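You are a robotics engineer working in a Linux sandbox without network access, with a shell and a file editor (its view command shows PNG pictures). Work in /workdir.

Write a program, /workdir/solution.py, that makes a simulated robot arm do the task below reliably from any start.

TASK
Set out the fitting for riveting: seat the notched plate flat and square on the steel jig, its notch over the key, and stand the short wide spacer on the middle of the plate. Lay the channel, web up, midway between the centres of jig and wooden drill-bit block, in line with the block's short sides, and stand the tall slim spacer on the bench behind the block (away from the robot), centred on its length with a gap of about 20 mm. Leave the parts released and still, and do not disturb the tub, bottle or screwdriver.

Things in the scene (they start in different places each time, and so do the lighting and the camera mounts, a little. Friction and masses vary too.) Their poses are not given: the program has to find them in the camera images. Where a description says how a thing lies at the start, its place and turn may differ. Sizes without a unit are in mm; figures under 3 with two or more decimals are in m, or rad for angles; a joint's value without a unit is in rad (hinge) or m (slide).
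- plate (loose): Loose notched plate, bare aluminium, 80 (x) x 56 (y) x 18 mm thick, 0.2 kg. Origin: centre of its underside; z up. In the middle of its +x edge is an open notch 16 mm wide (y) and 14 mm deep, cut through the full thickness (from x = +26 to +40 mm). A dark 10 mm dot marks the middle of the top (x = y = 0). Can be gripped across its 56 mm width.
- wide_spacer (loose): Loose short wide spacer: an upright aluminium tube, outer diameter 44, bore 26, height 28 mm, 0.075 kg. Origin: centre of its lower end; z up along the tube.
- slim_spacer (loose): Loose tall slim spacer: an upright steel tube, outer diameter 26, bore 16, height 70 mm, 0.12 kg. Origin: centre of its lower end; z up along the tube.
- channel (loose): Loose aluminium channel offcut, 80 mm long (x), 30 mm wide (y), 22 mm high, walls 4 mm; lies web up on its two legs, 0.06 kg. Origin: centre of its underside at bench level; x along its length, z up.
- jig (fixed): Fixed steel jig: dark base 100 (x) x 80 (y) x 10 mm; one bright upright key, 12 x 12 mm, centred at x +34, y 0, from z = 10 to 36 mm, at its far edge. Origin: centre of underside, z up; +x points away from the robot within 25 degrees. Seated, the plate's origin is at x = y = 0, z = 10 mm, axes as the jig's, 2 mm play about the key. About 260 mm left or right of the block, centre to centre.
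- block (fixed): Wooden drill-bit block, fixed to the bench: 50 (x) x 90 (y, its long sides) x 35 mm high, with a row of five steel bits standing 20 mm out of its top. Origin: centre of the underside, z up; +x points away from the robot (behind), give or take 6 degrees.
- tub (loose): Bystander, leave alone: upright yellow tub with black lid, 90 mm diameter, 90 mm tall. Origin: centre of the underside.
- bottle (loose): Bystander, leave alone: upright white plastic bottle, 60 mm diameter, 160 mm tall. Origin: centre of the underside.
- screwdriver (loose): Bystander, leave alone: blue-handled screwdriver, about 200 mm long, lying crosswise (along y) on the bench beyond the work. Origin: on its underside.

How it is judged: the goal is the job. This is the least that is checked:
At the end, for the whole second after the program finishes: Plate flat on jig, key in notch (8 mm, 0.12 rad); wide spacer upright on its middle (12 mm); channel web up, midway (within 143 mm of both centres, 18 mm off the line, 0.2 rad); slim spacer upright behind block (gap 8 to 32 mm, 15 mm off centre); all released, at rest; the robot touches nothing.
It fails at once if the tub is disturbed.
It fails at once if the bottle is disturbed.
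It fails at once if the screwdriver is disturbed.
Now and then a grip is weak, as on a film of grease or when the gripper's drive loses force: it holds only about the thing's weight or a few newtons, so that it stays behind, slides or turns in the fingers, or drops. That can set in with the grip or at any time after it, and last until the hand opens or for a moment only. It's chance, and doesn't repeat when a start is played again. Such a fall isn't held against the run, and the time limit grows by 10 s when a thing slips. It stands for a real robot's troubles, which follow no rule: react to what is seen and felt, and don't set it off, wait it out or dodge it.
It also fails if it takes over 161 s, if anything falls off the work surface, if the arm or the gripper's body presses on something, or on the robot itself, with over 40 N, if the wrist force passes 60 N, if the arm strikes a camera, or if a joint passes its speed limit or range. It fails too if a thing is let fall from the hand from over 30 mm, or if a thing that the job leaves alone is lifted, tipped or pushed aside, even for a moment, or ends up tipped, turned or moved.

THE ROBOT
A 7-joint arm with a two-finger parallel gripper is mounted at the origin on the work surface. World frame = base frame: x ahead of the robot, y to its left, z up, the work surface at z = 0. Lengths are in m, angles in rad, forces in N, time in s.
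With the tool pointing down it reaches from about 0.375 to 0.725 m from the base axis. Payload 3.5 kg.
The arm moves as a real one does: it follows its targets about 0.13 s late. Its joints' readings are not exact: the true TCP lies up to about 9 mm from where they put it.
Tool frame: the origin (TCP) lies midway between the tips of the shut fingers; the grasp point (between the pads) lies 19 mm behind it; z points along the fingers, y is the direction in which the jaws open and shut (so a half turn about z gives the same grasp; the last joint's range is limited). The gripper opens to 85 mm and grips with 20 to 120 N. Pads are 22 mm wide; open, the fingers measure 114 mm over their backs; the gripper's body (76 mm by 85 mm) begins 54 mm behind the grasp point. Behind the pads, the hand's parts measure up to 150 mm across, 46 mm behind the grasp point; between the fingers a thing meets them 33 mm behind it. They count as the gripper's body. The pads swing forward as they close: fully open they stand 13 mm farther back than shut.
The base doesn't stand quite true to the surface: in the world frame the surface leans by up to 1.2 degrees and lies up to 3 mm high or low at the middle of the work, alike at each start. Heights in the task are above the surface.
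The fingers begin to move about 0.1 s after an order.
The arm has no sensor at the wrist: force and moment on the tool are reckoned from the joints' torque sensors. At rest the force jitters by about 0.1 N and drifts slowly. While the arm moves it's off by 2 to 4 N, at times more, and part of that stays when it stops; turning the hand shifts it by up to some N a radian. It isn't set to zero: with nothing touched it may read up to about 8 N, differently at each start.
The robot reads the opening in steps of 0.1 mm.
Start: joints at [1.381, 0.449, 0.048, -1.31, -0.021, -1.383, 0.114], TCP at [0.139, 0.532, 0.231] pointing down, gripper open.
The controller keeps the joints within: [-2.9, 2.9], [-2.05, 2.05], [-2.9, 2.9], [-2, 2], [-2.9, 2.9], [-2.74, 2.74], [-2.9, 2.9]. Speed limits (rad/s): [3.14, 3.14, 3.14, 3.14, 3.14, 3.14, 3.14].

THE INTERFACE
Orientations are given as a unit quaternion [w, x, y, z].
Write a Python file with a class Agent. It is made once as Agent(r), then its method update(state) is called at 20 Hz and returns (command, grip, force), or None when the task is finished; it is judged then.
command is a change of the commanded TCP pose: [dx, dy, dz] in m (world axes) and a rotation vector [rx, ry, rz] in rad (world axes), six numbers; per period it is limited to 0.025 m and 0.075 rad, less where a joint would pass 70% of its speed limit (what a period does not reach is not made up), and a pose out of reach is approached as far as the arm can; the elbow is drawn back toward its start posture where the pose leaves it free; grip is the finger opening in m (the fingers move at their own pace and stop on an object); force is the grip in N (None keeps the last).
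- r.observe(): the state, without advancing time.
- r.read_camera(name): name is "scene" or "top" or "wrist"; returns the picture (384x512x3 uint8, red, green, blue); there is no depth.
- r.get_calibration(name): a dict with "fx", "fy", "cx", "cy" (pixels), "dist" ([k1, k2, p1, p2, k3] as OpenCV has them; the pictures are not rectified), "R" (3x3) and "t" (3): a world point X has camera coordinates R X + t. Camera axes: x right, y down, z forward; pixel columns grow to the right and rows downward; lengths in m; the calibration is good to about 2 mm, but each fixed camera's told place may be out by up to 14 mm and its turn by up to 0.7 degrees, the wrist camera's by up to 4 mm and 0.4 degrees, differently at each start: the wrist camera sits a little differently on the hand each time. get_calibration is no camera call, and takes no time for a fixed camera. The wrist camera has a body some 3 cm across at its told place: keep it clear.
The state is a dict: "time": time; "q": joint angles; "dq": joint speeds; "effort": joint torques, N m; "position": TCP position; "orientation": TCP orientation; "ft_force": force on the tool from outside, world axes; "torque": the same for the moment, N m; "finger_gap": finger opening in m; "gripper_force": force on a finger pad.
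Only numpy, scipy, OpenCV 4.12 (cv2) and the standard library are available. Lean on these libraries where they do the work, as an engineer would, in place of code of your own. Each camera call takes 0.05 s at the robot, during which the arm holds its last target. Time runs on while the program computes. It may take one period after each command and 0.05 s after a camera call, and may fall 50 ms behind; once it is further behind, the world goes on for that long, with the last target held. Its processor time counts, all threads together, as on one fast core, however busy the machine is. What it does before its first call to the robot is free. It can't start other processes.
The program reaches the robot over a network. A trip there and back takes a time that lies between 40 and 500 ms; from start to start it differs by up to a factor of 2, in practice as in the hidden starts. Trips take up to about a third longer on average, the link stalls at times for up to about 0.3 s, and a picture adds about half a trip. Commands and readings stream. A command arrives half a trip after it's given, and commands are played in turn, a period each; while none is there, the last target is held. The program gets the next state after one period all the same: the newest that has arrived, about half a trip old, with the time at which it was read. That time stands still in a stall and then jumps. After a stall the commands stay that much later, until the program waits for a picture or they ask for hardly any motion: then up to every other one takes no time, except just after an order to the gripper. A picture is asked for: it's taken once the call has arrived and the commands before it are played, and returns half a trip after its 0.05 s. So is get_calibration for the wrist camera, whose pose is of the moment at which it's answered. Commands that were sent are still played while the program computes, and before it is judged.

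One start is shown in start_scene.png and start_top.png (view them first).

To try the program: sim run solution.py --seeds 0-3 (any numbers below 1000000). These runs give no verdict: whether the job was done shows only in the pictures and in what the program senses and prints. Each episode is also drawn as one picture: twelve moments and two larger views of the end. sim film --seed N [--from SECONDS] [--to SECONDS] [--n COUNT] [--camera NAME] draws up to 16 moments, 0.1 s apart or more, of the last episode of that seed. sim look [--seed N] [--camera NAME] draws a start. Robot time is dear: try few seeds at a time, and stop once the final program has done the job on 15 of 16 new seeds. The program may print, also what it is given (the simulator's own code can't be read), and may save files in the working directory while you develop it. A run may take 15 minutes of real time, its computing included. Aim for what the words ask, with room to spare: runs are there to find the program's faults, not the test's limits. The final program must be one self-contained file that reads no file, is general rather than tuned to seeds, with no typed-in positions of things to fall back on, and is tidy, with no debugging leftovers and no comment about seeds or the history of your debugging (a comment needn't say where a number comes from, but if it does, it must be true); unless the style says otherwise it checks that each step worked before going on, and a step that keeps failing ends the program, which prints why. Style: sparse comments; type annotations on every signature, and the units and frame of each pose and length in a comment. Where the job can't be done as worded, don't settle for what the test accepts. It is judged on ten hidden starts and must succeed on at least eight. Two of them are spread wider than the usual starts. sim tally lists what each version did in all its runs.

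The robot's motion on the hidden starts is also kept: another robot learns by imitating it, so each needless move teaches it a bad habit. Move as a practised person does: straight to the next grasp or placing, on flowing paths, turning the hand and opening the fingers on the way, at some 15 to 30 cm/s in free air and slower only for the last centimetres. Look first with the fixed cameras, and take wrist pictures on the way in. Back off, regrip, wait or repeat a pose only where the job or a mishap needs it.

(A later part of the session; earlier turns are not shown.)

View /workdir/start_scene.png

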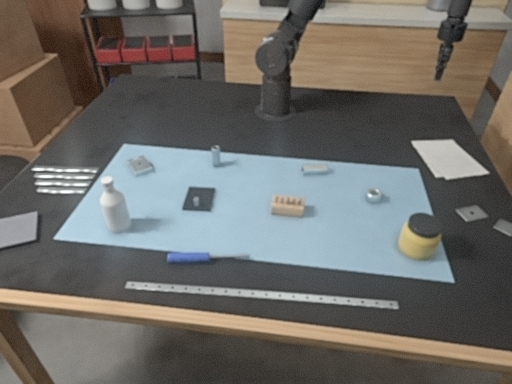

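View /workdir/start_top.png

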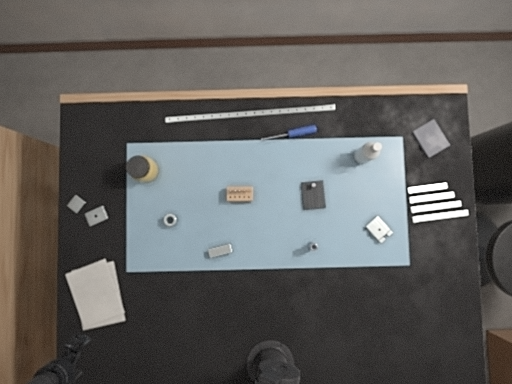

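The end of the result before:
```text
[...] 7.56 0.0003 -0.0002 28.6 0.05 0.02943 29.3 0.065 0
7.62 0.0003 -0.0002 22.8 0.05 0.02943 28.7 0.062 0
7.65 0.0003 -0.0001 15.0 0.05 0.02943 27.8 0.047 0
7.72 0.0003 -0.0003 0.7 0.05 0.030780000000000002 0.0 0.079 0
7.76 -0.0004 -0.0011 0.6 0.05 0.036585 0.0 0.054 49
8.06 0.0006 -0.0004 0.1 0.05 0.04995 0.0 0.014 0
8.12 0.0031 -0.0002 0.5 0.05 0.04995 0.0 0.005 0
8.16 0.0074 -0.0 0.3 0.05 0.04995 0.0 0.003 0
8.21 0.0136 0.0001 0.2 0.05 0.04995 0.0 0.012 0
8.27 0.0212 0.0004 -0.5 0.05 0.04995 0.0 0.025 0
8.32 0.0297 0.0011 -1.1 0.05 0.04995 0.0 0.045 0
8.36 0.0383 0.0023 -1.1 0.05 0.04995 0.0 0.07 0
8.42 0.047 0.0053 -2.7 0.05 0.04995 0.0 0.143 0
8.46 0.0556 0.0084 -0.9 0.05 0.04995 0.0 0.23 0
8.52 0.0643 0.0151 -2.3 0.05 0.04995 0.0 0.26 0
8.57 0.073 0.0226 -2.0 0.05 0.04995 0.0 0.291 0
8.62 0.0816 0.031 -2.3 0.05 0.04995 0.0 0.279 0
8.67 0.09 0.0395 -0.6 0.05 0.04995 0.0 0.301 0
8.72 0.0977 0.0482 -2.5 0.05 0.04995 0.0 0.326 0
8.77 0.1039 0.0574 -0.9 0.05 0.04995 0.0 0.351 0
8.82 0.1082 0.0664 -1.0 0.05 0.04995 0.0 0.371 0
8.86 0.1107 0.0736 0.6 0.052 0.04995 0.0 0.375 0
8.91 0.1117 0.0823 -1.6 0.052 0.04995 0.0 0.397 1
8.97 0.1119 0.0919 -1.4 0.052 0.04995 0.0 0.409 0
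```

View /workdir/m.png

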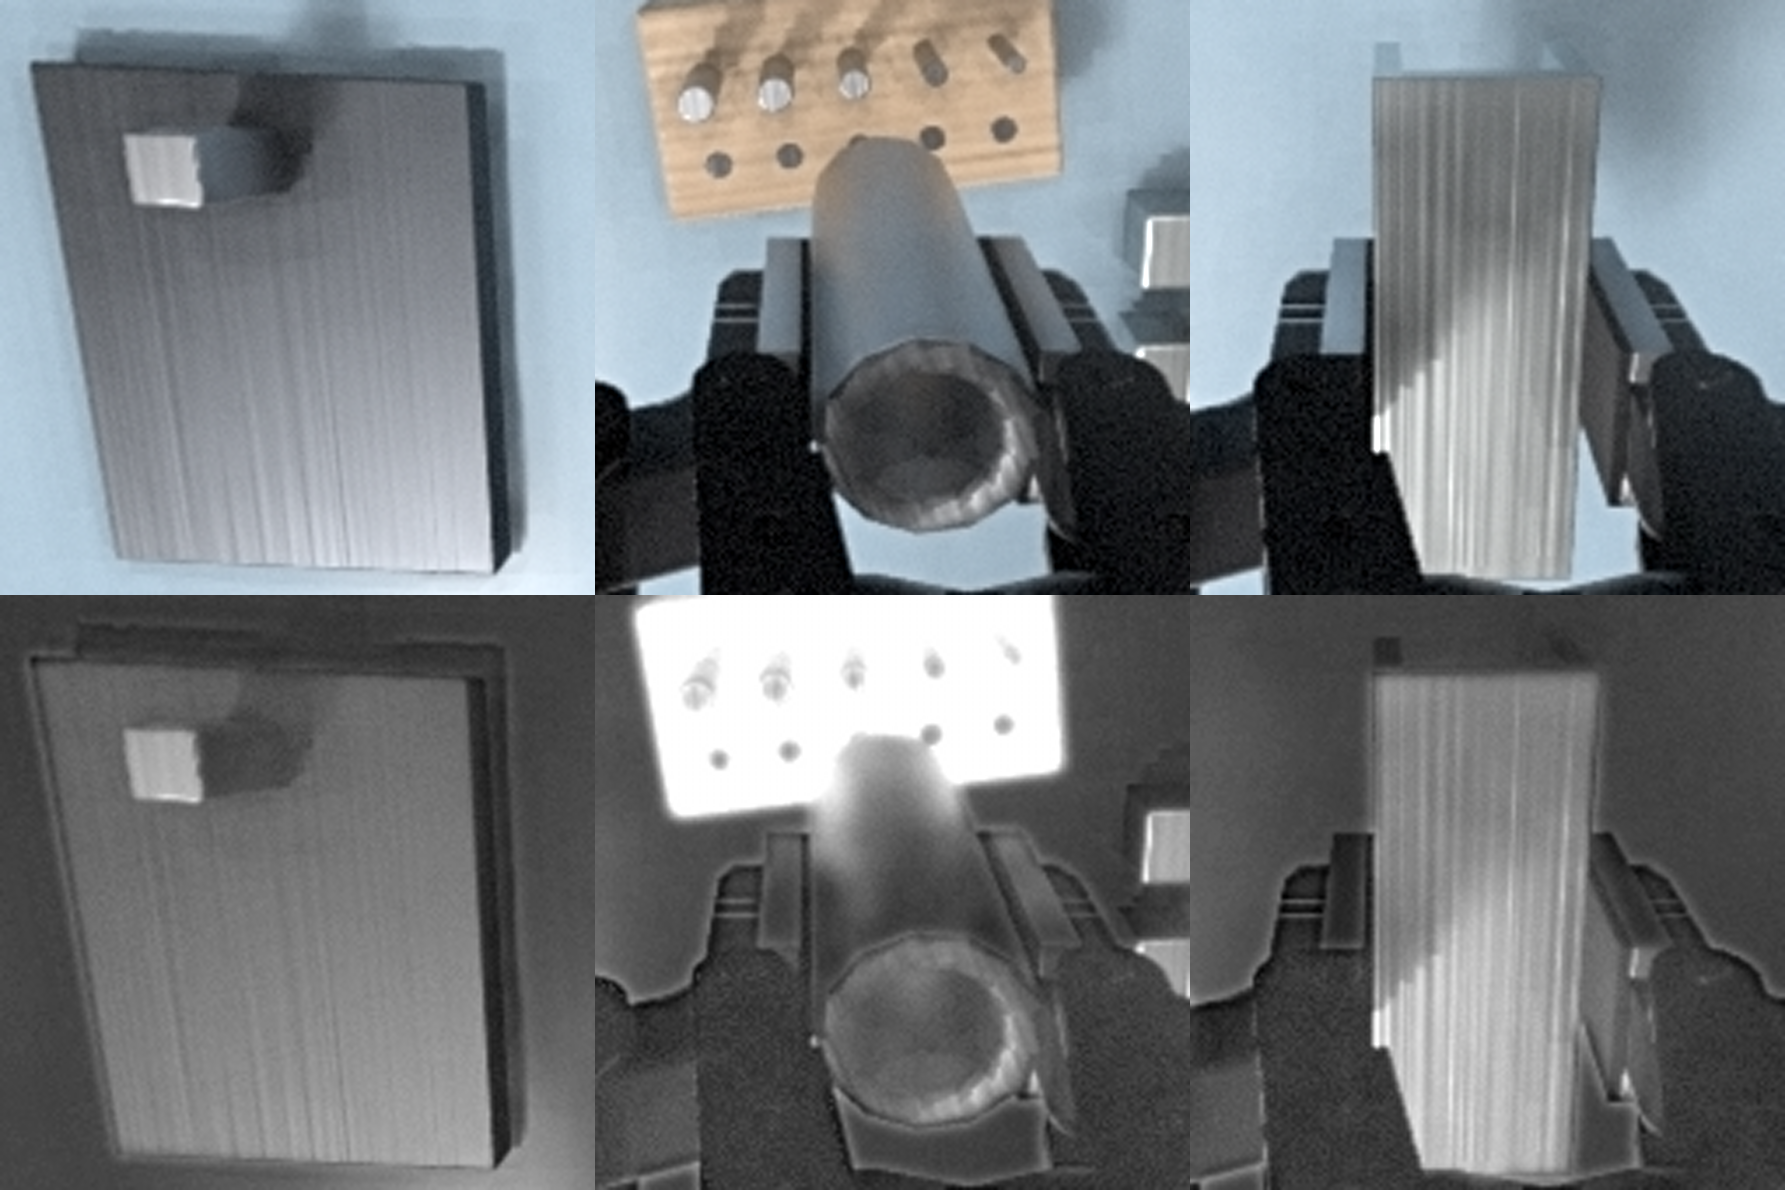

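```bash
cd /workdir; python3 - <<'E'
s=open('solution.py').read()
def rep(a,b,n=1):
    global s
    assert s.count(a)>=1,a
    s=s.replace(a,b)
rep('''    """A step did not work; the message says why."""
''','''    """A step did not work; the message says why."""


class Dropped(Mishap):
    def __init__(self, where: Array) -> None:
        """where: the hand's pose when the loss was felt."""
        super().__init__("it slipped out of the fingers")
        self.where = where
''')
rep('''

class Dropped(Mishap):
    def __init__(self, where: Array) -> None:
        """where: the hand's pose when the loss was felt."""
        super().__init__("it slipped out of the fingers")
        self.where = where


# ---------------------------------------------------------------- the job''','''

# ---------------------------------------------------------------- the job''')
rep('''        rim = rectangle("", x / 2, y / 2, 0, step=0.014) if self.symmetry else circle("", x / 2, 0, 10)
        rim = np.r_[rim.points, list(itertools.product((-x / 2, x / 2), (-y / 2, y / 2), [0]))] \\
            if self.symmetry else rim.points
''','''        rim = circle("", x / 2, 0, 12).points
        if self.symmetry:
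            corners = list(itertools.product((-x / 2, x / 2), (-y / 2, y / 2), [0]))
            rim = np.r_[rectangle("", x / 2, y / 2, 0, step=0.016).points, corners]
''')
rep('rectangle("dark", 0.050, 0.040','rectangle("dull", 0.050, 0.040')
rep('"blue": 2.5, "dark"','"blue": 2.5, "dull": 2.0, "dark"')
rep('''"blue": blue - green, "bright"''','''"blue": blue - green, "dull": red - 1.15 * blue, "bright"''')
rep('''JIG_TOP = 0.010''','''FALLEN = {  # spacers on their side, the axis along x
    WIDE: Shape((0.028, 0.044, 0.044), np.pi, (rectangle("metal", 0.014, 0.015, 0.038),)),
    SLIM: Shape((0.070, 0.026, 0.026), np.pi, (rectangle("metal", 0.035, 0.009, 0.022),)),
}
JIG_TOP = 0.010''')
rep('''shrink = min(1.0, 650 / scale)  # matching runs at 1.5 mm a pixel or coarser''','''shrink = min(1.0, 1 / (scale * (0.0015 if reach < 0.045 else 0.003)))  # m a pixel while matching''')
rep('''    def solids(self, *without''','''    def free_spots(self, name: str, near: Array) -> list[Array]:
        """Poses on open mat, nearest first, where the part can be put down."""
        grid = np.array(list(itertools.product(np.arange(-0.24, 0.25, 0.04), repeat=2))) + near[:2]
        radius = np.hypot(*grid.T)
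        grid = grid[(radius > 0.46) & (radius < 0.66) & (grid[:, X] > 0.38) & (np.abs(grid[:, Y]) < 0.42)]
        room = distances(np.c_[grid, np.full(len(grid), -1.0)], self.solids(name)).min(axis=1)
        cost = np.hypot(*(grid - near[:2]).T) + 10 * np.maximum(0.085 - room, 0)
        return [pose_of(*spot, self.surface(spot)) for spot in grid[np.argsort(cost)[:6]]]

    def solids(self, *without''')
rep('''        return spot + pose_of(z=self.surface(spot))
''','''        return spot + pose_of(z=self.surface(spot))

    def in_place(self, name: str) -> bool:
        if name not in self.known or self.shapes[name] is not SHAPES[name] or (name == WIDE and not self.in_place(PLATE)):
            return False
        error = compose(invert(self.target(name)), self.known[name])
        turn = wrap(error[YAW], SHAPES[name].symmetry) if SHAPES[name].symmetry else 0.0
        return apart(error, pose_of()) < 0.006 and abs(error[Z]) < 0.008 and max(abs(turn), *np.abs(error[4:])) < 0.08
''')
rep('''            return self.pose(PLATE) + pose_of(z=SHAPES[PLATE].size[Z])''','''            plate = self.pose(PLATE) if self.in_place(PLATE) else self.target(PLATE)
            return plate + pose_of(z=SHAPES[PLATE].size[Z])''')
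rep('''    links += [(x, side * y, 0.085) for x in (-0.016, 0.016) for y in (0.02, knuckle)]
''','''    links += [(x, side * y, 0.085) for x in (-0.016, 0.016) for y in (back, knuckle)]
''')
rep('''PALM = np.array(list(itertools.product((-0.038, -0.013, 0.013, 0.038), np.linspace(-0.042, 0.042, 5), [0.073])))
CAMERA_BODY = np.array(list(itertools.product((0.050, 0.092), (-0.005, 0.037), [0.122])))  # both: hand frame, m
''','''HAND_BODY = np.concatenate([  # hand frame, m: palm, camera, wrist
    list(itertools.product((-0.038, -0.013, 0.013, 0.038), np.linspace(-0.042, 0.042, 5), [0.073])),
    list(itertools.product((0.050, 0.092), (-0.005, 0.037), (0.122, 0.160))),
    *(circle("", radius, z, 6).points for radius, z in ((0.05, 0.16), (0.06, 0.22), (0.08, 0.28), (0.09, 0.34)))])
''')
rep("PALM, CAMERA_BODY])","HAND_BODY])")
rep('''        gap = self.state["finger_gap"]
        for points in (*finger_points(gap, -1), *finger_points(gap, 1)):
            view.hide(transform(self.goal, points), 2)
''','''        gap = self.state["finger_gap"] + 0.006
        for points in (*finger_points(gap, -1), *finger_points(gap, 1)):
            view.hide(transform(self.goal, points), 0)
''')
rep('''    def follow(self, path: Array, opening: Optional[float] = None) -> Steps:
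        """Plays a path; the fingers go to `opening` (m) once the hand is well under way."""
        for tick, pose in enumerate(path):
            if opening is not None and tick >= len(path) // 3:
                self.opening = opening
            yield from self.step(pose)
''','''    def follow(self, path: Array, opening: Optional[float] = None) -> Steps:
        """Plays a path; the fingers go to `opening` (m) once the hand is well under way."""
        for tick, pose in enumerate(path):
            if opening is not None and tick >= len(path) // 3:
                self.opening = opening
            yield from self.step(pose)

    def lower(self, path: Array) -> Steps:
        """Plays a path downward, unless the hand meets something; returns the support felt in free air, N."""
        forces = [self.support()]
        for pose in path:
            yield from self.step(pose)
            if self.support() - np.median(forces) > 2 * TOUCH_FORCE:
                yield from self.relax()
                break
            forces.append(self.support())
        return float(np.median(forces[-12:]))

    def relax(self) -> Steps:
        """Takes back the part of the target that presses the hand down."""
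        yield from self.step(self.goal + pose_of(z=np.clip(self.measured()[Z] - self.goal[Z] + 0.0003, 0, 0.024)))
''')
rep('''        forces = [self.support()]
        for pose in path:
            yield from self.step(pose)
            if self.support() - np.median(forces) > 2 * TOUCH_FORCE:
                break
            forces.append(self.support())
        free, floor = np.median(forces[-12:]), path[-1][Z] - depth
''','''        free = yield from self.lower(path)
        floor = path[-1][Z] - depth
''')
rep('''        yield from self.step(self.goal + pose_of(z=np.clip(self.measured()[Z] - self.goal[Z] + 0.0003, 0, 0.02)))
''','''        yield from self.relax()
''')
rep("GRIP_FORCE = 25.0","GRIP_FORCE = 22.0")
s=s[:s.index("# ---------------------------------------------------------------- the job")]+'''# ---------------------------------------------------------------- grasps

class Grasp(NamedTuple):
    hand: Array  # the hand's pose in the frame of the part as it lies
    hold: Array  # the upright part's pose in the hand frame once gripped
    opening: float  # m, of the fingers on the way in
    place_yaw: float = 0.0  # of the part about its target
    room: float = np.inf  # m, least clearance of the hand at either end


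def hand_for(part: Array, hold: Array) -> Array:
    """The hand pose that puts a part, held at `hold` (hand frame), at the pose `part`."""
    return unwound(compose(part, invert(hold)))


def spun(part: Array, hand: Array, yaws: Iterable[float]) -> Array:
    """Hand poses for `hand` (part's frame) turned by each yaw about the part's vertical axis."""
    return np.array([unwound(compose(part, compose(pose_of(yaw=yaw), hand))) for yaw in yaws])


def hardship(poses: Array, body: Array, solids: Array) -> tuple[Array, Array]:
    """For hand poses: a cost for want of room or reach, and the clearance, m, of `body` (hand frame)."""
    room = distances(transform(poses, body), solids).min(axis=(1, 2))
    reach = overreach(poses) + overreach(poses + pose_of(z=0.05))
    return 150 * np.maximum(0.011 - room, 0) + 300 * reach, room


def plan_grasp(bench: Bench, name: str, hand_yaw: float) -> Grasp:
    """Weighs room, reach, lean and turning over the ways to pick an upright part and to put it down."""
    shape, part, target = SHAPES[name], bench.pose(name), bench.target(name)
    width = shape.size[Y]
    on_jig = name in (PLATE, WIDE) and apart(part, bench.pose("jig")) < 0.02
    around_pick = bench.solids(name, *(("jig", PLATE) if on_jig else ()))
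    around_place = bench.solids(name, *(("jig", PLATE) if name in (PLATE, WIDE) else ("screwdriver",)))
    if shape.symmetry:
        yaws, place_yaws = np.arange(0, 6.2, shape.symmetry), np.zeros(1)
    else:
        yaws = np.linspace(-np.pi, np.pi, 24, endpoint=False)
        place_yaws = np.linspace(-1, 1, 9) * (0.3 if name == SLIM else 0.8)
    styles = itertools.product((0, -0.07, 0.07, -0.14, 0.14, -0.22, 0.22), (0, 0.07, -0.07), (0.026, 0.014))
    best, least = None, np.inf
    for base, pitch, roll, slack in sorted((6 * abs(p) + 20 * abs(r) + 40 * (0.026 - s), p, r, s) for p, r, s in styles):
        if base >= least:
            break
        gripping = pose_of(-0.008 * pitch, 0, shape.tips - swing(width) + 0.011 * abs(pitch), 0, pitch)
        picking = gripping + pose_of(z=abs(roll) * width / 2, roll=roll)  # the jaws take a roll out again
        hold, opening = invert(gripping), min(width + slack, 0.085)
        picks, puts = spun(part, picking, yaws), spun(target, gripping, place_yaws)
        pick_cost, pick_room = hardship(picks, hand_points(opening), around_pick)
        put_cost, put_room = hardship(puts, np.r_[hand_points(opening), transform(hold, shape.hull())], around_place)
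        turning = np.abs(picks[:, None, YAW] - hand_yaw) + np.abs(picks[:, None, YAW] - puts[:, YAW])
        cost = base + pick_cost[:, None] + put_cost + 0.3 * turning + 0.1 * np.abs(place_yaws)
        i, j = np.unravel_index(np.argmin(cost), cost.shape)
        if cost[i, j] < least:
            least = cost[i, j]
            best = Grasp(compose(pose_of(yaw=yaws[i]), picking), hold, opening, place_yaws[j],
                         min(pick_room[i], put_room[j]))
    return best


def plan_righting(bench: Bench, name: str) -> tuple[Grasp, Array]:
    """A leaning grasp on a fallen spacer, and the upright pose on open mat in which a quarter turn ends."""
    length, diameter, _ = FALLEN[name].size
    part, solids = bench.pose(name), bench.solids(name)
    yaws = np.linspace(-np.pi, np.pi, 16, endpoint=False)
    best, least = None, np.inf
    for lean, way, slack in itertools.product((0.8, 0.6, 0.35) if name == SLIM else (0.8,), (0, np.pi), (0.026, 0.014)):
        tips = pose_of(0.1 * length, 0, 0.0045 + 0.011 * np.sin(lean), 0, lean)
        gripping = compose(tips, pose_of(z=-swing(diameter)))
        hold = compose(invert(gripping), pose_of(-length / 2, 0, diameter / 2, 0, np.pi / 2))
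        body, pick = hand_points(diameter + slack), spun(part, gripping, [way])
        pick_cost = hardship(pick, body, solids)[0] + 40 * (0.026 - slack) - lean \\
            + 3 * max(0.0, abs(pick[0, YAW] - np.arctan2(part[Y], part[X])) - 2.3)
        for spot in bench.free_spots(name, part)[:3]:
            puts = spun(spot, invert(hold), yaws)
            # Leaning sideways, as seen from the base, keeps the wrist joints in mid range.
            sideways = np.abs(np.abs(puts[:, YAW] - np.arctan2(spot[Y], spot[X])) - np.pi / 2)
            between = sum(overreach(pick + u * (puts - pick) + pose_of(z=0.04)) for u in (0.25, 0.5, 0.75))
            cost = pick_cost + hardship(puts, body, solids)[0] + 50 * between + sideways \\
                + 0.3 * np.abs(puts[:, YAW] - pick[:, YAW]) + apart(spot, part)
            if cost.min() < least:
                least = cost.min()
                best = (Grasp(compose(pose_of(yaw=way), gripping), hold, diameter + slack),
                        spot + pose_of(yaw=yaws[np.argmin(cost)]))
    return best


# ---------------------------------------------------------------- the job

LOOK_HEIGHT = 0.058  # m from a part's top up to the TCP
CREEP_MARGIN = 0.003  # m above the expected contact at which creeping begins
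MAX_FAILURES = 4
# A part's pose in the frame of its target while the picture before placing is taken, m.
PREVIEW = {PLATE: pose_of(-0.035, 0, 0.042), WIDE: pose_of(-0.030, 0, 0.035),
           CHANNEL: pose_of(-0.020, 0, 0.055), SLIM: pose_of(-0.065, 0, 0.075)}
LANDMARKS = {PLATE: ("jig",), WIDE: (PLATE,), CHANNEL: ("jig", "block"), SLIM: ("block", "screwdriver")}


class Agent:
    def __init__(self, r: Any) -> None:
        cv2.setNumThreads(1)
        self.robot = r
        self.arm = Arm(r)
        self.bench = Bench({})
        self.hold = pose_of()  # of the part in the hand, hand frame
        self.just_seen: Optional[str] = None
        self.script = self.run()

    def update(self, state: State) -> Optional[Order]:
        if state["time"] >= self.arm.state["time"]:
            self.arm.state = state
        return next(self.script, None)

    def report(self, text: str) -> None:
        print(f"{self.arm.state['time']:6.1f} s  {text}")

    def run(self) -> Steps:
        failures = dict.fromkeys(PARTS, 0)
        try:
            self.bench = Bench(survey(self.top_view()))
            while todo := [name for name in PARTS if not self.bench.in_place(name)]:
                name, grasp, spot = self.choose(todo)
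                job = self.transfer(name, grasp, spot)
                while job:
                    try:
                        job = yield from job
                    except Mishap as mishap:
                        self.report(f"{name}: {mishap}")
                        failures[name] += 1
                        if failures[name] > MAX_FAILURES:
                            raise Mishap(f"the {name} has failed {failures[name]} times") from mishap
                        job = self.recover(name, mishap)
            self.report("all four parts are in place")
        except Mishap as mishap:
            self.report(f"giving up: {mishap}")
        if self.arm.held_gap is None:
            yield from self.rise(0.06)

    def choose(self, todo: list[str]) -> tuple[str, Grasp, Optional[Array]]:
        """The next part and its grasp: the first of the shortest tour that leaves the hand room.
        A fallen spacer comes first, with the pose in which to stand it up."""
        bench = self.bench
        for name in todo:
            if bench.shapes[name] is not SHAPES[name]:
                return name, *plan_righting(bench, name)
        places = {name: (bench.pose(name), bench.target(name)) for name in todo}

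        def length(order: Sequence[str]) -> float:
            stops = [self.arm.goal] + [place for name in order for place in places[name]]
            return sum(itertools.starmap(apart, zip(stops, stops[1:])))

        tours = sorted(itertools.permutations(todo), key=length)
        firsts = [tour[0] for tour in tours if PLATE not in tour or WIDE not in tour[:tour.index(PLATE)]]
        if not bench.samples[Z]:  # a part with straight edges shows the surface's height best
            firsts.sort(key=lambda name: not SHAPES[name].symmetry)
        if WIDE in todo and PLATE in todo and apart(*places[WIDE]) < 0.065:
            return WIDE, plan_grasp(bench, WIDE, self.arm.goal[YAW]), bench.free_spots(WIDE, places[WIDE][0])[0]
        options = []
        for name in dict.fromkeys(firsts):
            options.append((name, plan_grasp(bench, name, self.arm.goal[YAW]), None))
            if options[-1][1].room > 0.008:
                return options[-1]
        return max(options, key=lambda option: option[1].room)

    # -- seeing

    def top_view(self) -> View:
        lens = self.robot.get_calibration("top")
        return View(self.robot.read_camera("top"), lens, lens["R"].T, -lens["R"].T @ lens["t"])

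    def sight(self, view: View, name: str, reach: float, quality: float) -> bool:
        """Measures a thing within `reach` (m) of where it is expected; True if it was seen well."""
        bench = self.bench
        shape, guess, new = bench.shapes[name], bench.pose(name), name not in bench.known
        yaws = [0.0, -0.05, 0.05] if shape.symmetry else [0.0]
        pose, _ = view.search(shape, turned(guess, yaws + [np.pi] * (new and name == PLATE)), reach)
        if new and name in (PLATE, CHANNEL, "jig") and apart(pose, self.arm.goal) < 0.07:
            free, share = view.fit(shape, pose, pose_of(0.005, 0.005, 0.008, 0.1))
            if share > 0.7:
                bench.add_level(free, 0.003 if name == "jig" else 0.0015)
                pose = free + pose_of(z=bench.surface(free) - free[Z])
        pose, share = view.fit(shape, pose, pose_of(0.005, 0.005, 0, 0.1))
        if share >= quality:
            bench.record(name, pose)
        return share >= quality

    def check_hold(self, view: View, name: str) -> bool:
        """Measures the part's pose in the hand; True if it has slid or turned since the last measurement."""
        shape, hand = SHAPES[name], self.arm.goal
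        expected = compose(hand, self.hold)
        pose, score = view.search(shape, [expected], 0.006)
        pose, share = view.fit(shape, pose, pose_of(0.004, 0.004, 0, 0.02))
        moved = False
        if share < (0.8 if shape.symmetry else 0.6):
            pivot = compose(hand, pose_of(z=0.012))
            slides = np.arange(0, shape.size[Z] - shape.tips, 0.006)
            guesses = [compose(compose(pivot, pose_of(z=-slide, pitch=pitch)), compose(invert(pivot), expected))
                       for slide in slides for pitch in np.linspace(-0.6, 0.6, 13)]
            other, other_score = view.search(shape, guesses, 0.008)
            other, other_share = view.fit(shape, other, pose_of(0.004, 0.004, 0.003, 0.02, 0.05))
            if other_score > score + 0.05 and other_share > share + 0.15:
                pose, share, moved = other, other_share, True
        if share < 0.45:
            raise Mishap("the wrist camera cannot tell how it sits in the fingers")
        self.hold = compose(invert(hand), pose)
        return moved

    def identify(self, view: View, name: str, centres: Sequence[Array], reach: float) -> tuple[Shape, Array, float]:
        """The best match for a stray part, upright or fallen, within `reach` (m) of the centres."""
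        matches = []
        for shape in [SHAPES[name]] + ([FALLEN[name]] if name in FALLEN else []):
            pose, _ = view.search(shape, [guess for centre in centres for guess in turned(centre, shape.yaws())], reach)
            ways = np.add.outer((0, np.pi), np.linspace(-0.15, 0.15, 7)).ravel() if shape.symmetry else [0.0]
            guesses = [guess + pose_of(z=z) for guess in turned(pose, ways) for z in (0.0, 0.012, 0.028)]
            matches.append((shape, *view.search(shape, guesses, 0.016)))
        return max(matches, key=lambda match: match[2])

    def find_stray(self, view: View, name: str, near: Array) -> bool:
        """Measures a part that lies somewhere round `near`, perhaps on or against another thing."""
        bench = self.bench
        for other in PARTS:
            if other != name:
                if apart(bench.pose(other), near) < 0.12 and not (other == PLATE and name == WIDE):
                    self.sight(view, other, 0.02, 0.7)
                if (name, other) != (WIDE, PLATE):
                    view.hide(transform(bench.pose(other), bench.shapes[other].hull()), 2)
        centre = pose_of(*near[:2], bench.surface(near))
        tiles = [centre + pose_of(x, y) for x, y in itertools.product((0.0, -0.1, 0.1), repeat=2)]
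        for centres in (tiles[:1], tiles):
            shape, pose, score = self.identify(view, name, centres, 0.055)
            if score < 0.45:
                continue
            levels = [bench.surface(pose)]
            if apart(pose, bench.pose("jig")) < 0.045:
                levels = [bench.target(WIDE)[Z] if name == WIDE and bench.in_place(PLATE) else bench.target(PLATE)[Z]]
            flat = pose + pose_of(z=levels[0] - pose[Z])
            flat, share = view.fit(shape, view.search(shape, [flat], 0.012)[0], pose_of(0.005, 0.005, 0, 0.1))
            if name in (PLATE, CHANNEL) and share < 0.85:
                leans = [pose + pose_of(z=z, pitch=pitch, roll=roll) for z in (0.0, 0.008)
                         for pitch, roll in itertools.product(np.linspace(-0.4, 0.4, 5), repeat=2)]
                askew, askew_share = view.fit(shape, view.search(shape, leans, 0.012)[0],
                                              pose_of(0.005, 0.005, 0.008, 0.1, 0.15, 0.15))
                if askew_share > share + 0.1:
                    flat, share = askew, askew_share
            if share > 0.5:
                bench.shapes[name], bench.known[name] = shape, flat
                return True
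        return False

    # -- acting

    def carried(self, name: str) -> Array:
        """Points on the hand and the part in it; hand frame, m."""
        return np.r_[hand_points(SHAPES[name].size[Y]), transform(self.hold, SHAPES[name].hull())]

    def rise(self, height: float) -> Steps:
        start = self.arm.goal
        yield from self.arm.follow(start + ramp(height / LIFT_SPEED)[:, None] * pose_of(z=height))

    def transfer(self, name: str, grasp: Grasp, spot: Optional[Array]) -> Steps:
        """Takes a part to its target, or else to the pose `spot`."""
        yield from self.pick(name, grasp)
        if spot is None:
            yield from self.place(name, grasp.place_yaw)
        else:
            yield from self.set_aside(name, spot, 0.008)

    def pick(self, name: str, grasp: Grasp) -> Steps:
        arm, bench = self.arm, self.bench
        shape = bench.shapes[name]
        part = bench.pose(name)
        goal = unwound(compose(part, grasp.hand))
        hover = goal + pose_of(z=part[Z] + shape.size[Z] + LOOK_HEIGHT - goal[Z])
        fallen = shape is not SHAPES[name]
        if fallen or self.just_seen != name or apart(hover, arm.goal) > 0.05 or abs(hover[YAW] - arm.goal[YAW]) > 0.6:
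            upright = hover * [1, 1, 1, 1, not fallen, not fallen]
            yield from arm.follow(route(arm.goal, upright, hand_points(arm.opening), bench.solids()), grasp.opening)
            view = yield from arm.look()
            if not self.sight(view, name, 0.02 if bench.known else 0.04, 0.5):
                raise Mishap("the wrist camera does not show it where it was expected")
            if shape.symmetry and abs(wrap(bench.pose(name)[YAW] - part[YAW])) > 1:
                raise Mishap("its notch is at the other end")
            goal = compose(bench.pose(name), grasp.hand)
            goal[YAW] = hover[YAW] + wrap(goal[YAW] - hover[YAW])
        self.just_seen = None
        body, solids = hand_points(grasp.opening), bench.solids()
        if fallen:
            yield from arm.follow(route(arm.goal, goal + pose_of(z=0.05), body, solids, turn_speed=0.7))
            yield from arm.settle()
        tips = transform(goal, hand_points(shape.size[Y]))[:, Z].min()
        goal[Z] += max(0.0, bench.surface(goal) + 0.004 - tips)
        tight = distances(transform(goal, body), bench.solids(name)).min() < 0.004
        yield from arm.lower(route(arm.goal, goal, body, solids, straight=shape.size[Z] - shape.tips + 0.008,
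                                   sink_speed=0.04 if tight or fallen else 0.15), grasp.opening)
        yield from arm.close(shape.size[Y])
        self.hold = grasp.hold
        bench.shapes[name] = SHAPES[name]

    def place(self, name: str, yaw: float) -> Steps:
        """Puts the part in the hand on its target, turned by `yaw`, and checks how it lies."""
        arm, bench, shape = self.arm, self.bench, SHAPES[name]
        turn, moved = pose_of(yaw=yaw), False
        for attempt in range(3):
            preview = hand_for(compose(bench.target(name), PREVIEW[name]) + turn, self.hold)
            yield from arm.follow(route(arm.goal, preview, self.carried(name), bench.solids(name), rise=0.03))
            view = yield from arm.look()
            if self.check_hold(view, name):
                moved = True
                self.report(f"{name}: it has moved in the fingers")
            view.hide(transform(compose(arm.goal, self.hold), shape.hull()), 4)
            seen = [self.sight(view, landmark, 0.015, 0.55) for landmark in LANDMARKS[name]]
            if name == PLATE and not seen[0]:
                raise Mishap("the wrist camera does not show the jig")
            target = bench.target(name) + turn
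            goal = hand_for(target, self.hold)
            margin = 0.008 if moved else CREEP_MARGIN
            path = route(arm.goal, goal + pose_of(z=margin), self.carried(name), bench.solids(name),
                         straight=0.028 if name in (PLATE, SLIM) else 0.012, sink_speed=0.10)
            if not (yield from arm.descend(path, margin + 0.012)):
                raise Mishap("it met no support")
            early = arm.measured()[Z] - goal[Z]
            if early < 0.008 or (attempt and name != PLATE):
                break
            self.report(f"{name}: it touched down {early * 1000:.0f} mm early")
        else:
            raise Mishap("it does not go down")
        if abs(early) < 0.006 and not moved:
            bench.add_level(target + pose_of(z=early + bench.surface(target) - target[Z]), 0.001)
        yield from self.let_go(name, target + pose_of(z=np.clip(early, -0.003, 0.003)))
        view = yield from arm.look()
        if not self.sight(view, name, 0.01, 0.35) or not bench.in_place(name):
            bench.known[name] = target + pose_of(z=0.01)
            raise Mishap("it does not lie as wanted")
        self.report(f"{name}: placed, {apart(bench.pose(name), target) * 1000:.1f} mm from its target {early*1000:.1f} {seen}")

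    def let_go(self, name: str, pose: Array) -> Steps:
        yield from self.arm.release(min(SHAPES[name].size[Y] + 0.020, 0.085))
        self.bench.known[name] = pose

    def set_aside(self, name: str, spot: Array, margin: float) -> Steps:
        """Puts the part in the hand down at the pose `spot`, feeling for the last `margin` (m)."""
        arm, solids = self.arm, self.bench.solids(name)
        goal = hand_for(spot, self.hold)
        above = goal + pose_of(z=margin + 0.02)
        yield from arm.follow(route(arm.goal, above, self.carried(name), solids, rise=0.045, turn_speed=0.7))
        yield from arm.settle()
        yield from arm.descend(route(arm.goal, goal + pose_of(z=margin), self.carried(name), solids, sink_speed=0.05),
                               margin + 0.012)
        yield from self.let_go(name, spot)
        yield from self.rise(SHAPES[name].size[Z])

    def recover(self, name: str, mishap: Mishap) -> Steps:
        """Frees the hand and finds the part again, first with the wrist camera, then from above."""
        arm, bench = self.arm, self.bench
        if arm.held_gap is not None:
            spot = bench.free_spots(name, arm.goal)[0]
            yield from self.set_aside(name, spot + pose_of(yaw=arm.goal[YAW]), 0.03)
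        elif arm.goal[Z] < bench.surface(arm.goal) + 0.05:
            yield from arm.release(min(SHAPES[name].size[Y] + 0.020, 0.085))
        near = mishap.where if isinstance(mishap, Dropped) else bench.pose(name)
        if (yield from self.inspect(name, near)):
            return
        azimuth = np.arctan2(near[Y], near[X])
        azimuth -= 0.7 * np.sign(azimuth)
        yield from self.vantage(pose_of(0.42 * np.cos(azimuth), 0.42 * np.sin(azimuth), 0.2, azimuth))
        view = self.top_view()
        for other in bench.rough.keys() - {name}:
            pose = bench.pose(other)
            view.hide(transform(2 * pose - bench.corrected(pose), bench.shapes[other].hull()), 1)
        view.hide(transform(arm.goal, HAND_BODY), 12)
        _, pose, score = self.identify(view, name, [pose_of(*near[:2])], 0.3)
        if score < 0.3 or not (yield from self.inspect(name, bench.corrected(pose))):
            raise Mishap("the cameras do not find it")

    def vantage(self, goal: Array) -> Steps:
        """Takes the open hand to the pose `goal`, or as near as is in reach and clear; returns the View."""
        arm, solids, body = self.arm, self.bench.solids(), hand_points(0.085)
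        goal = unwound(goal)
        goal[:2] *= np.clip(np.hypot(*goal[:2]), 0.42, 0.72) / np.hypot(*goal[:2])
        while distances(transform(goal, body), solids).min() < CLEARANCE:
            goal[Z] += 0.01
        yield from arm.follow(route(arm.goal, goal, hand_points(arm.opening), solids, rise=0.02), 0.085)
        return (yield from arm.look())

    def inspect(self, name: str, near: Array) -> Steps:
        """Looks for a part round the pose `near` with the wrist camera; True if it was found."""
        height = self.bench.surface(near) + max(SHAPES[name].size[Z] + LOOK_HEIGHT, 0.11)
        view = yield from self.vantage(pose_of(*near[:2], height, self.arm.goal[YAW]))
        found = self.find_stray(view, name, near)
        self.just_seen = name if found else None
        return found
'''
rep('''    def lower(self, path: Array) -> Steps:
        """Plays a path downward, unless the hand meets something; returns the support felt in free air, N."""
        forces = [self.support()]
''','''    def lower(self, path: Array, opening: Optional[float] = None) -> Steps:
        """Plays a path downward, unless the hand meets something; the fingers go to `opening` (m)
        at once. Returns the support felt in free air, N."""
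        forces = [self.support()]
        self.opening = self.opening if opening is None else opening
''')
a=s.index("    def still(self");b=s.index("        view = View(picture, self.lens")
s=s[:a]+'''    def wait(self, joint_speed: float, patience: float) -> Steps:
        """Holds until the joints are slower than `joint_speed` (rad/s) near the target, or `patience` s."""
        deadline = self.state["time"] + patience
        while self.state["time"] < deadline and (np.abs(self.state["dq"]).max() > joint_speed
                                                 or np.linalg.norm((self.measured() - self.goal)[:3]) > 0.008):
            yield from self.step(self.goal)

    def settle(self) -> Steps:
        """Comes to rest and takes over the measured pose, as the controller drops what it cannot reach."""
        yield from self.wait(0.012, 1.5)
        self.goal = self.measured()

    def look(self) -> Steps:
        """Takes a wrist picture as the arm comes to rest; returns its View with the fingers hidden."""
        for joint_speed in (0.08, 0.02, 0.02):
            yield from self.wait(joint_speed, 1.0)
            picture = self.robot.read_camera("wrist")
            self.state = self.robot.observe()
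            if np.abs(self.state["dq"]).max() < 0.03:
                break
        self.goal = self.measured()
'''+s[b:]
rep('''         sink_speed: float) -> Array:''','''         sink_speed: float, turn_speed: float) -> Array:''')
rep("np.linalg.norm(change[3:]) / TURN_SPEED","np.linalg.norm(change[3:]) / turn_speed")
rep("sink_speed: float = LIFT_SPEED) -> Array:","sink_speed: float = LIFT_SPEED, turn_speed: float = TURN_SPEED) -> Array:")
rep("straight + late), sink_speed)","straight + late), sink_speed, turn_speed)")
open('solution.py','w').write(s)
E
python3 mkdev.py safe; sim run dev.py --seeds 1-1; python3 show.py
```

View /workdir/m.png

```text
seed 1: ran (47.57 s, 1.14 s of it while the program computed)
  peaks (forces smoothed over 0.04 s; joint_speed as a share of its limit): {'wrist_N': 33.02, 'joint_speed': 0.5}
  printed:
    data/run_9216645089.pkl
       8.4 s  channel: placed, 1.5 mm from its target 3.0 [True, False]
      18.5 s  slim spacer: placed, 4.7 mm from its target -2.2 [True, False]
      27.9 s  plate: placed, 0.8 mm from its target -1.9 [True]
      32.6 s  wide spacer: the wrist camera cannot tell how it sits in the fingers
      45.4 s  wide spacer: placed, 0.6 mm from its target 1.6 [True]
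      45.4 s  all four parts are in place
seed 1 drawn, picture: /workdir/pics/film_17_1.png
1 run
1 3.14 (0.08, 0.03, 0.022) [ 0.453   0.3213 -0.0036  0.8815  0.      0.    ] [ 0.7 -1.  -3.6 14.2  0.   0. ] 1.0 Z
1 3.14 (0.08, 0.03, 0.022) [ 0.453   0.3213 -0.0036  0.8816  0.      0.    ] [-0.  -0.   0.   0.2  0.   0. ] 1.0 
2 6.49 (0.08, 0.03, 0.022) [ 0.5381  0.0684  0.0509  0.0928  0.0019 -0.0004] [-0.3  1.9  0.   3.2  0.   0. ] 0.71 
2 6.49 (0.08, 0.03, 0.022) [ 0.535   0.0669  0.0458  0.0873  0.0568 -0.0004] [  3.9   2.7   6.8  -2.2 -45.1   0. ] 0.69 Z
2 6.49 (0.1, 0.08, 0.036) [ 0.5545  0.1974 -0.0036  0.0325  0.      0.    ] [ 0.  -0.3  0.   4.9  0.   0. ] 0.93 
2 6.49 (0.05, 0.09, 0.055) [ 0.5739 -0.0631 -0.0036  0.0518  0.      0.    ] [ -0.8  -0.8   0.  -39.    0.    0. ] 0.48 
3 8.42 (0.08, 0.03, 0.022) [ 0.5653  0.0681 -0.0006  0.0898  0.      0.    ] [-0.2 -0.2  0.  -1.   0.   0. ] 0.86 
4 11.42 (0.026, 0.026, 0.07) [ 0.412  -0.4204  0.0014  0.      0.      0.    ] [0.8 0.2 0.  0.  0.  0. ] 0.81 
5 15.22 (0.026, 0.026, 0.07) [ 0.5687 -0.0602  0.0745  0.0144  0.0014  0.0012] [ 0.7 -0.1  0.   0.   0.   0. ] 0.52 
5 15.22 (0.026, 0.026, 0.07) [ 0.5586 -0.0621  0.0661  0.0147  0.0651  0.0012] [  13.2    1.3    2.7    0.  -136.4    0. ] 0.45 Z
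5 15.22 (0.05, 0.09, 0.055) [ 0.5737 -0.0632 -0.0003  0.1465  0.      0.    ] [-2.2 -0.6  0.   5.7  0.   0. ] 0.57 
5 15.22 (0.2, 0.025, 0.025) [ 0.8177  0.0144 -0.0001  1.4085  0.      0.    ] [0. 0. 0. 0. 0. 0.] 0.0 
6 18.49 (0.026, 0.026, 0.07) [ 0.6313 -0.0595 -0.0023  0.0715  0.      0.    ] [-0.1 -0.3  0.   0.   0.   0. ] 0.58 
8 21.24 (0.08, 0.056, 0.018) [ 0.5103 -0.1839 -0.0064  1.5635  0.      0.    ] [-0.3 -2.2 -5.  -5.4  0.   0. ] 1.0 Z
8 21.24 (0.08, 0.056, 0.018) [ 0.51   -0.183  -0.0041  1.5616  0.      0.    ] [-0.3  0.9  0.  -1.9  0.   0. ] 1.0 
9 25.09 (0.08, 0.056, 0.018) [ 0.5209  0.2002  0.048   0.0267  0.0005 -0.0004] [-0.4  1.6  0.  -6.2  0.   0. ] 0.82 
9 25.09 (0.1, 0.08, 0.036) [ 0.5539  0.1969 -0.0036  0.0403  0.      0.    ] [-0.6 -2.   0.  57.8  0.   0. ] 0.9 
10 27.94 (0.08, 0.056, 0.018) [0.5534 0.1961 0.0045 0.0497 0.     0.    ] [-0.3  0.7  0.   9.4  0.   0. ] 0.83 
11 29.54 (0.044, 0.044, 0.028) [ 0.3486  0.241  -0.0041 -0.1     0.      0.    ] [ 0.5 -0.4  0.   0.   0.   0. ] 0.94 
12 32.59 (0.044, 0.044, 0.028) [ 0.5226  0.197   0.0576  0.0491  0.0001 -0.0001] [1.2 0.3 0.  0.  0.  0. ] 0.36 
12 32.59 (0.044, 0.044, 0.028) [ 0.5219  0.1965  0.0553  0.0491 -0.018  -0.0001] [  4.9   1.5   3.7   0.  -18.1   0. ] 0.5 Z
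13 40.03 (0.044, 0.044, 0.028) [ 0.4025  0.2365 -0.0036  0.      0.      0.    ] [-0.1 -0.4  0.   0.   0.   0. ] 0.89 
14 43.17 (0.044, 0.044, 0.028) [ 0.5227  0.1969  0.0578  0.0496 -0.0019  0.0016] [ 2.1 -0.4  0.   0.   0.   0. ] 0.48 
14 43.17 (0.044, 0.044, 0.028) [ 0.5219  0.1971  0.0545  0.0494 -0.0309  0.0016] [ 1.8  1.3  2.6  0.  71.   0. ] 0.44 Z
14 43.17 (0.08, 0.056, 0.018) [0.5545 0.1968 0.0045 0.0558 0.     0.    ] [-0.4  0.6  0.   6.1  0.   0. ] 0.97 
15 45.43 (0.044, 0.044, 0.028) [0.5551 0.1969 0.024  0.0558 0.     0.    ] [0.6 0.1 0.  0.  0.  0. ] 0.48
```

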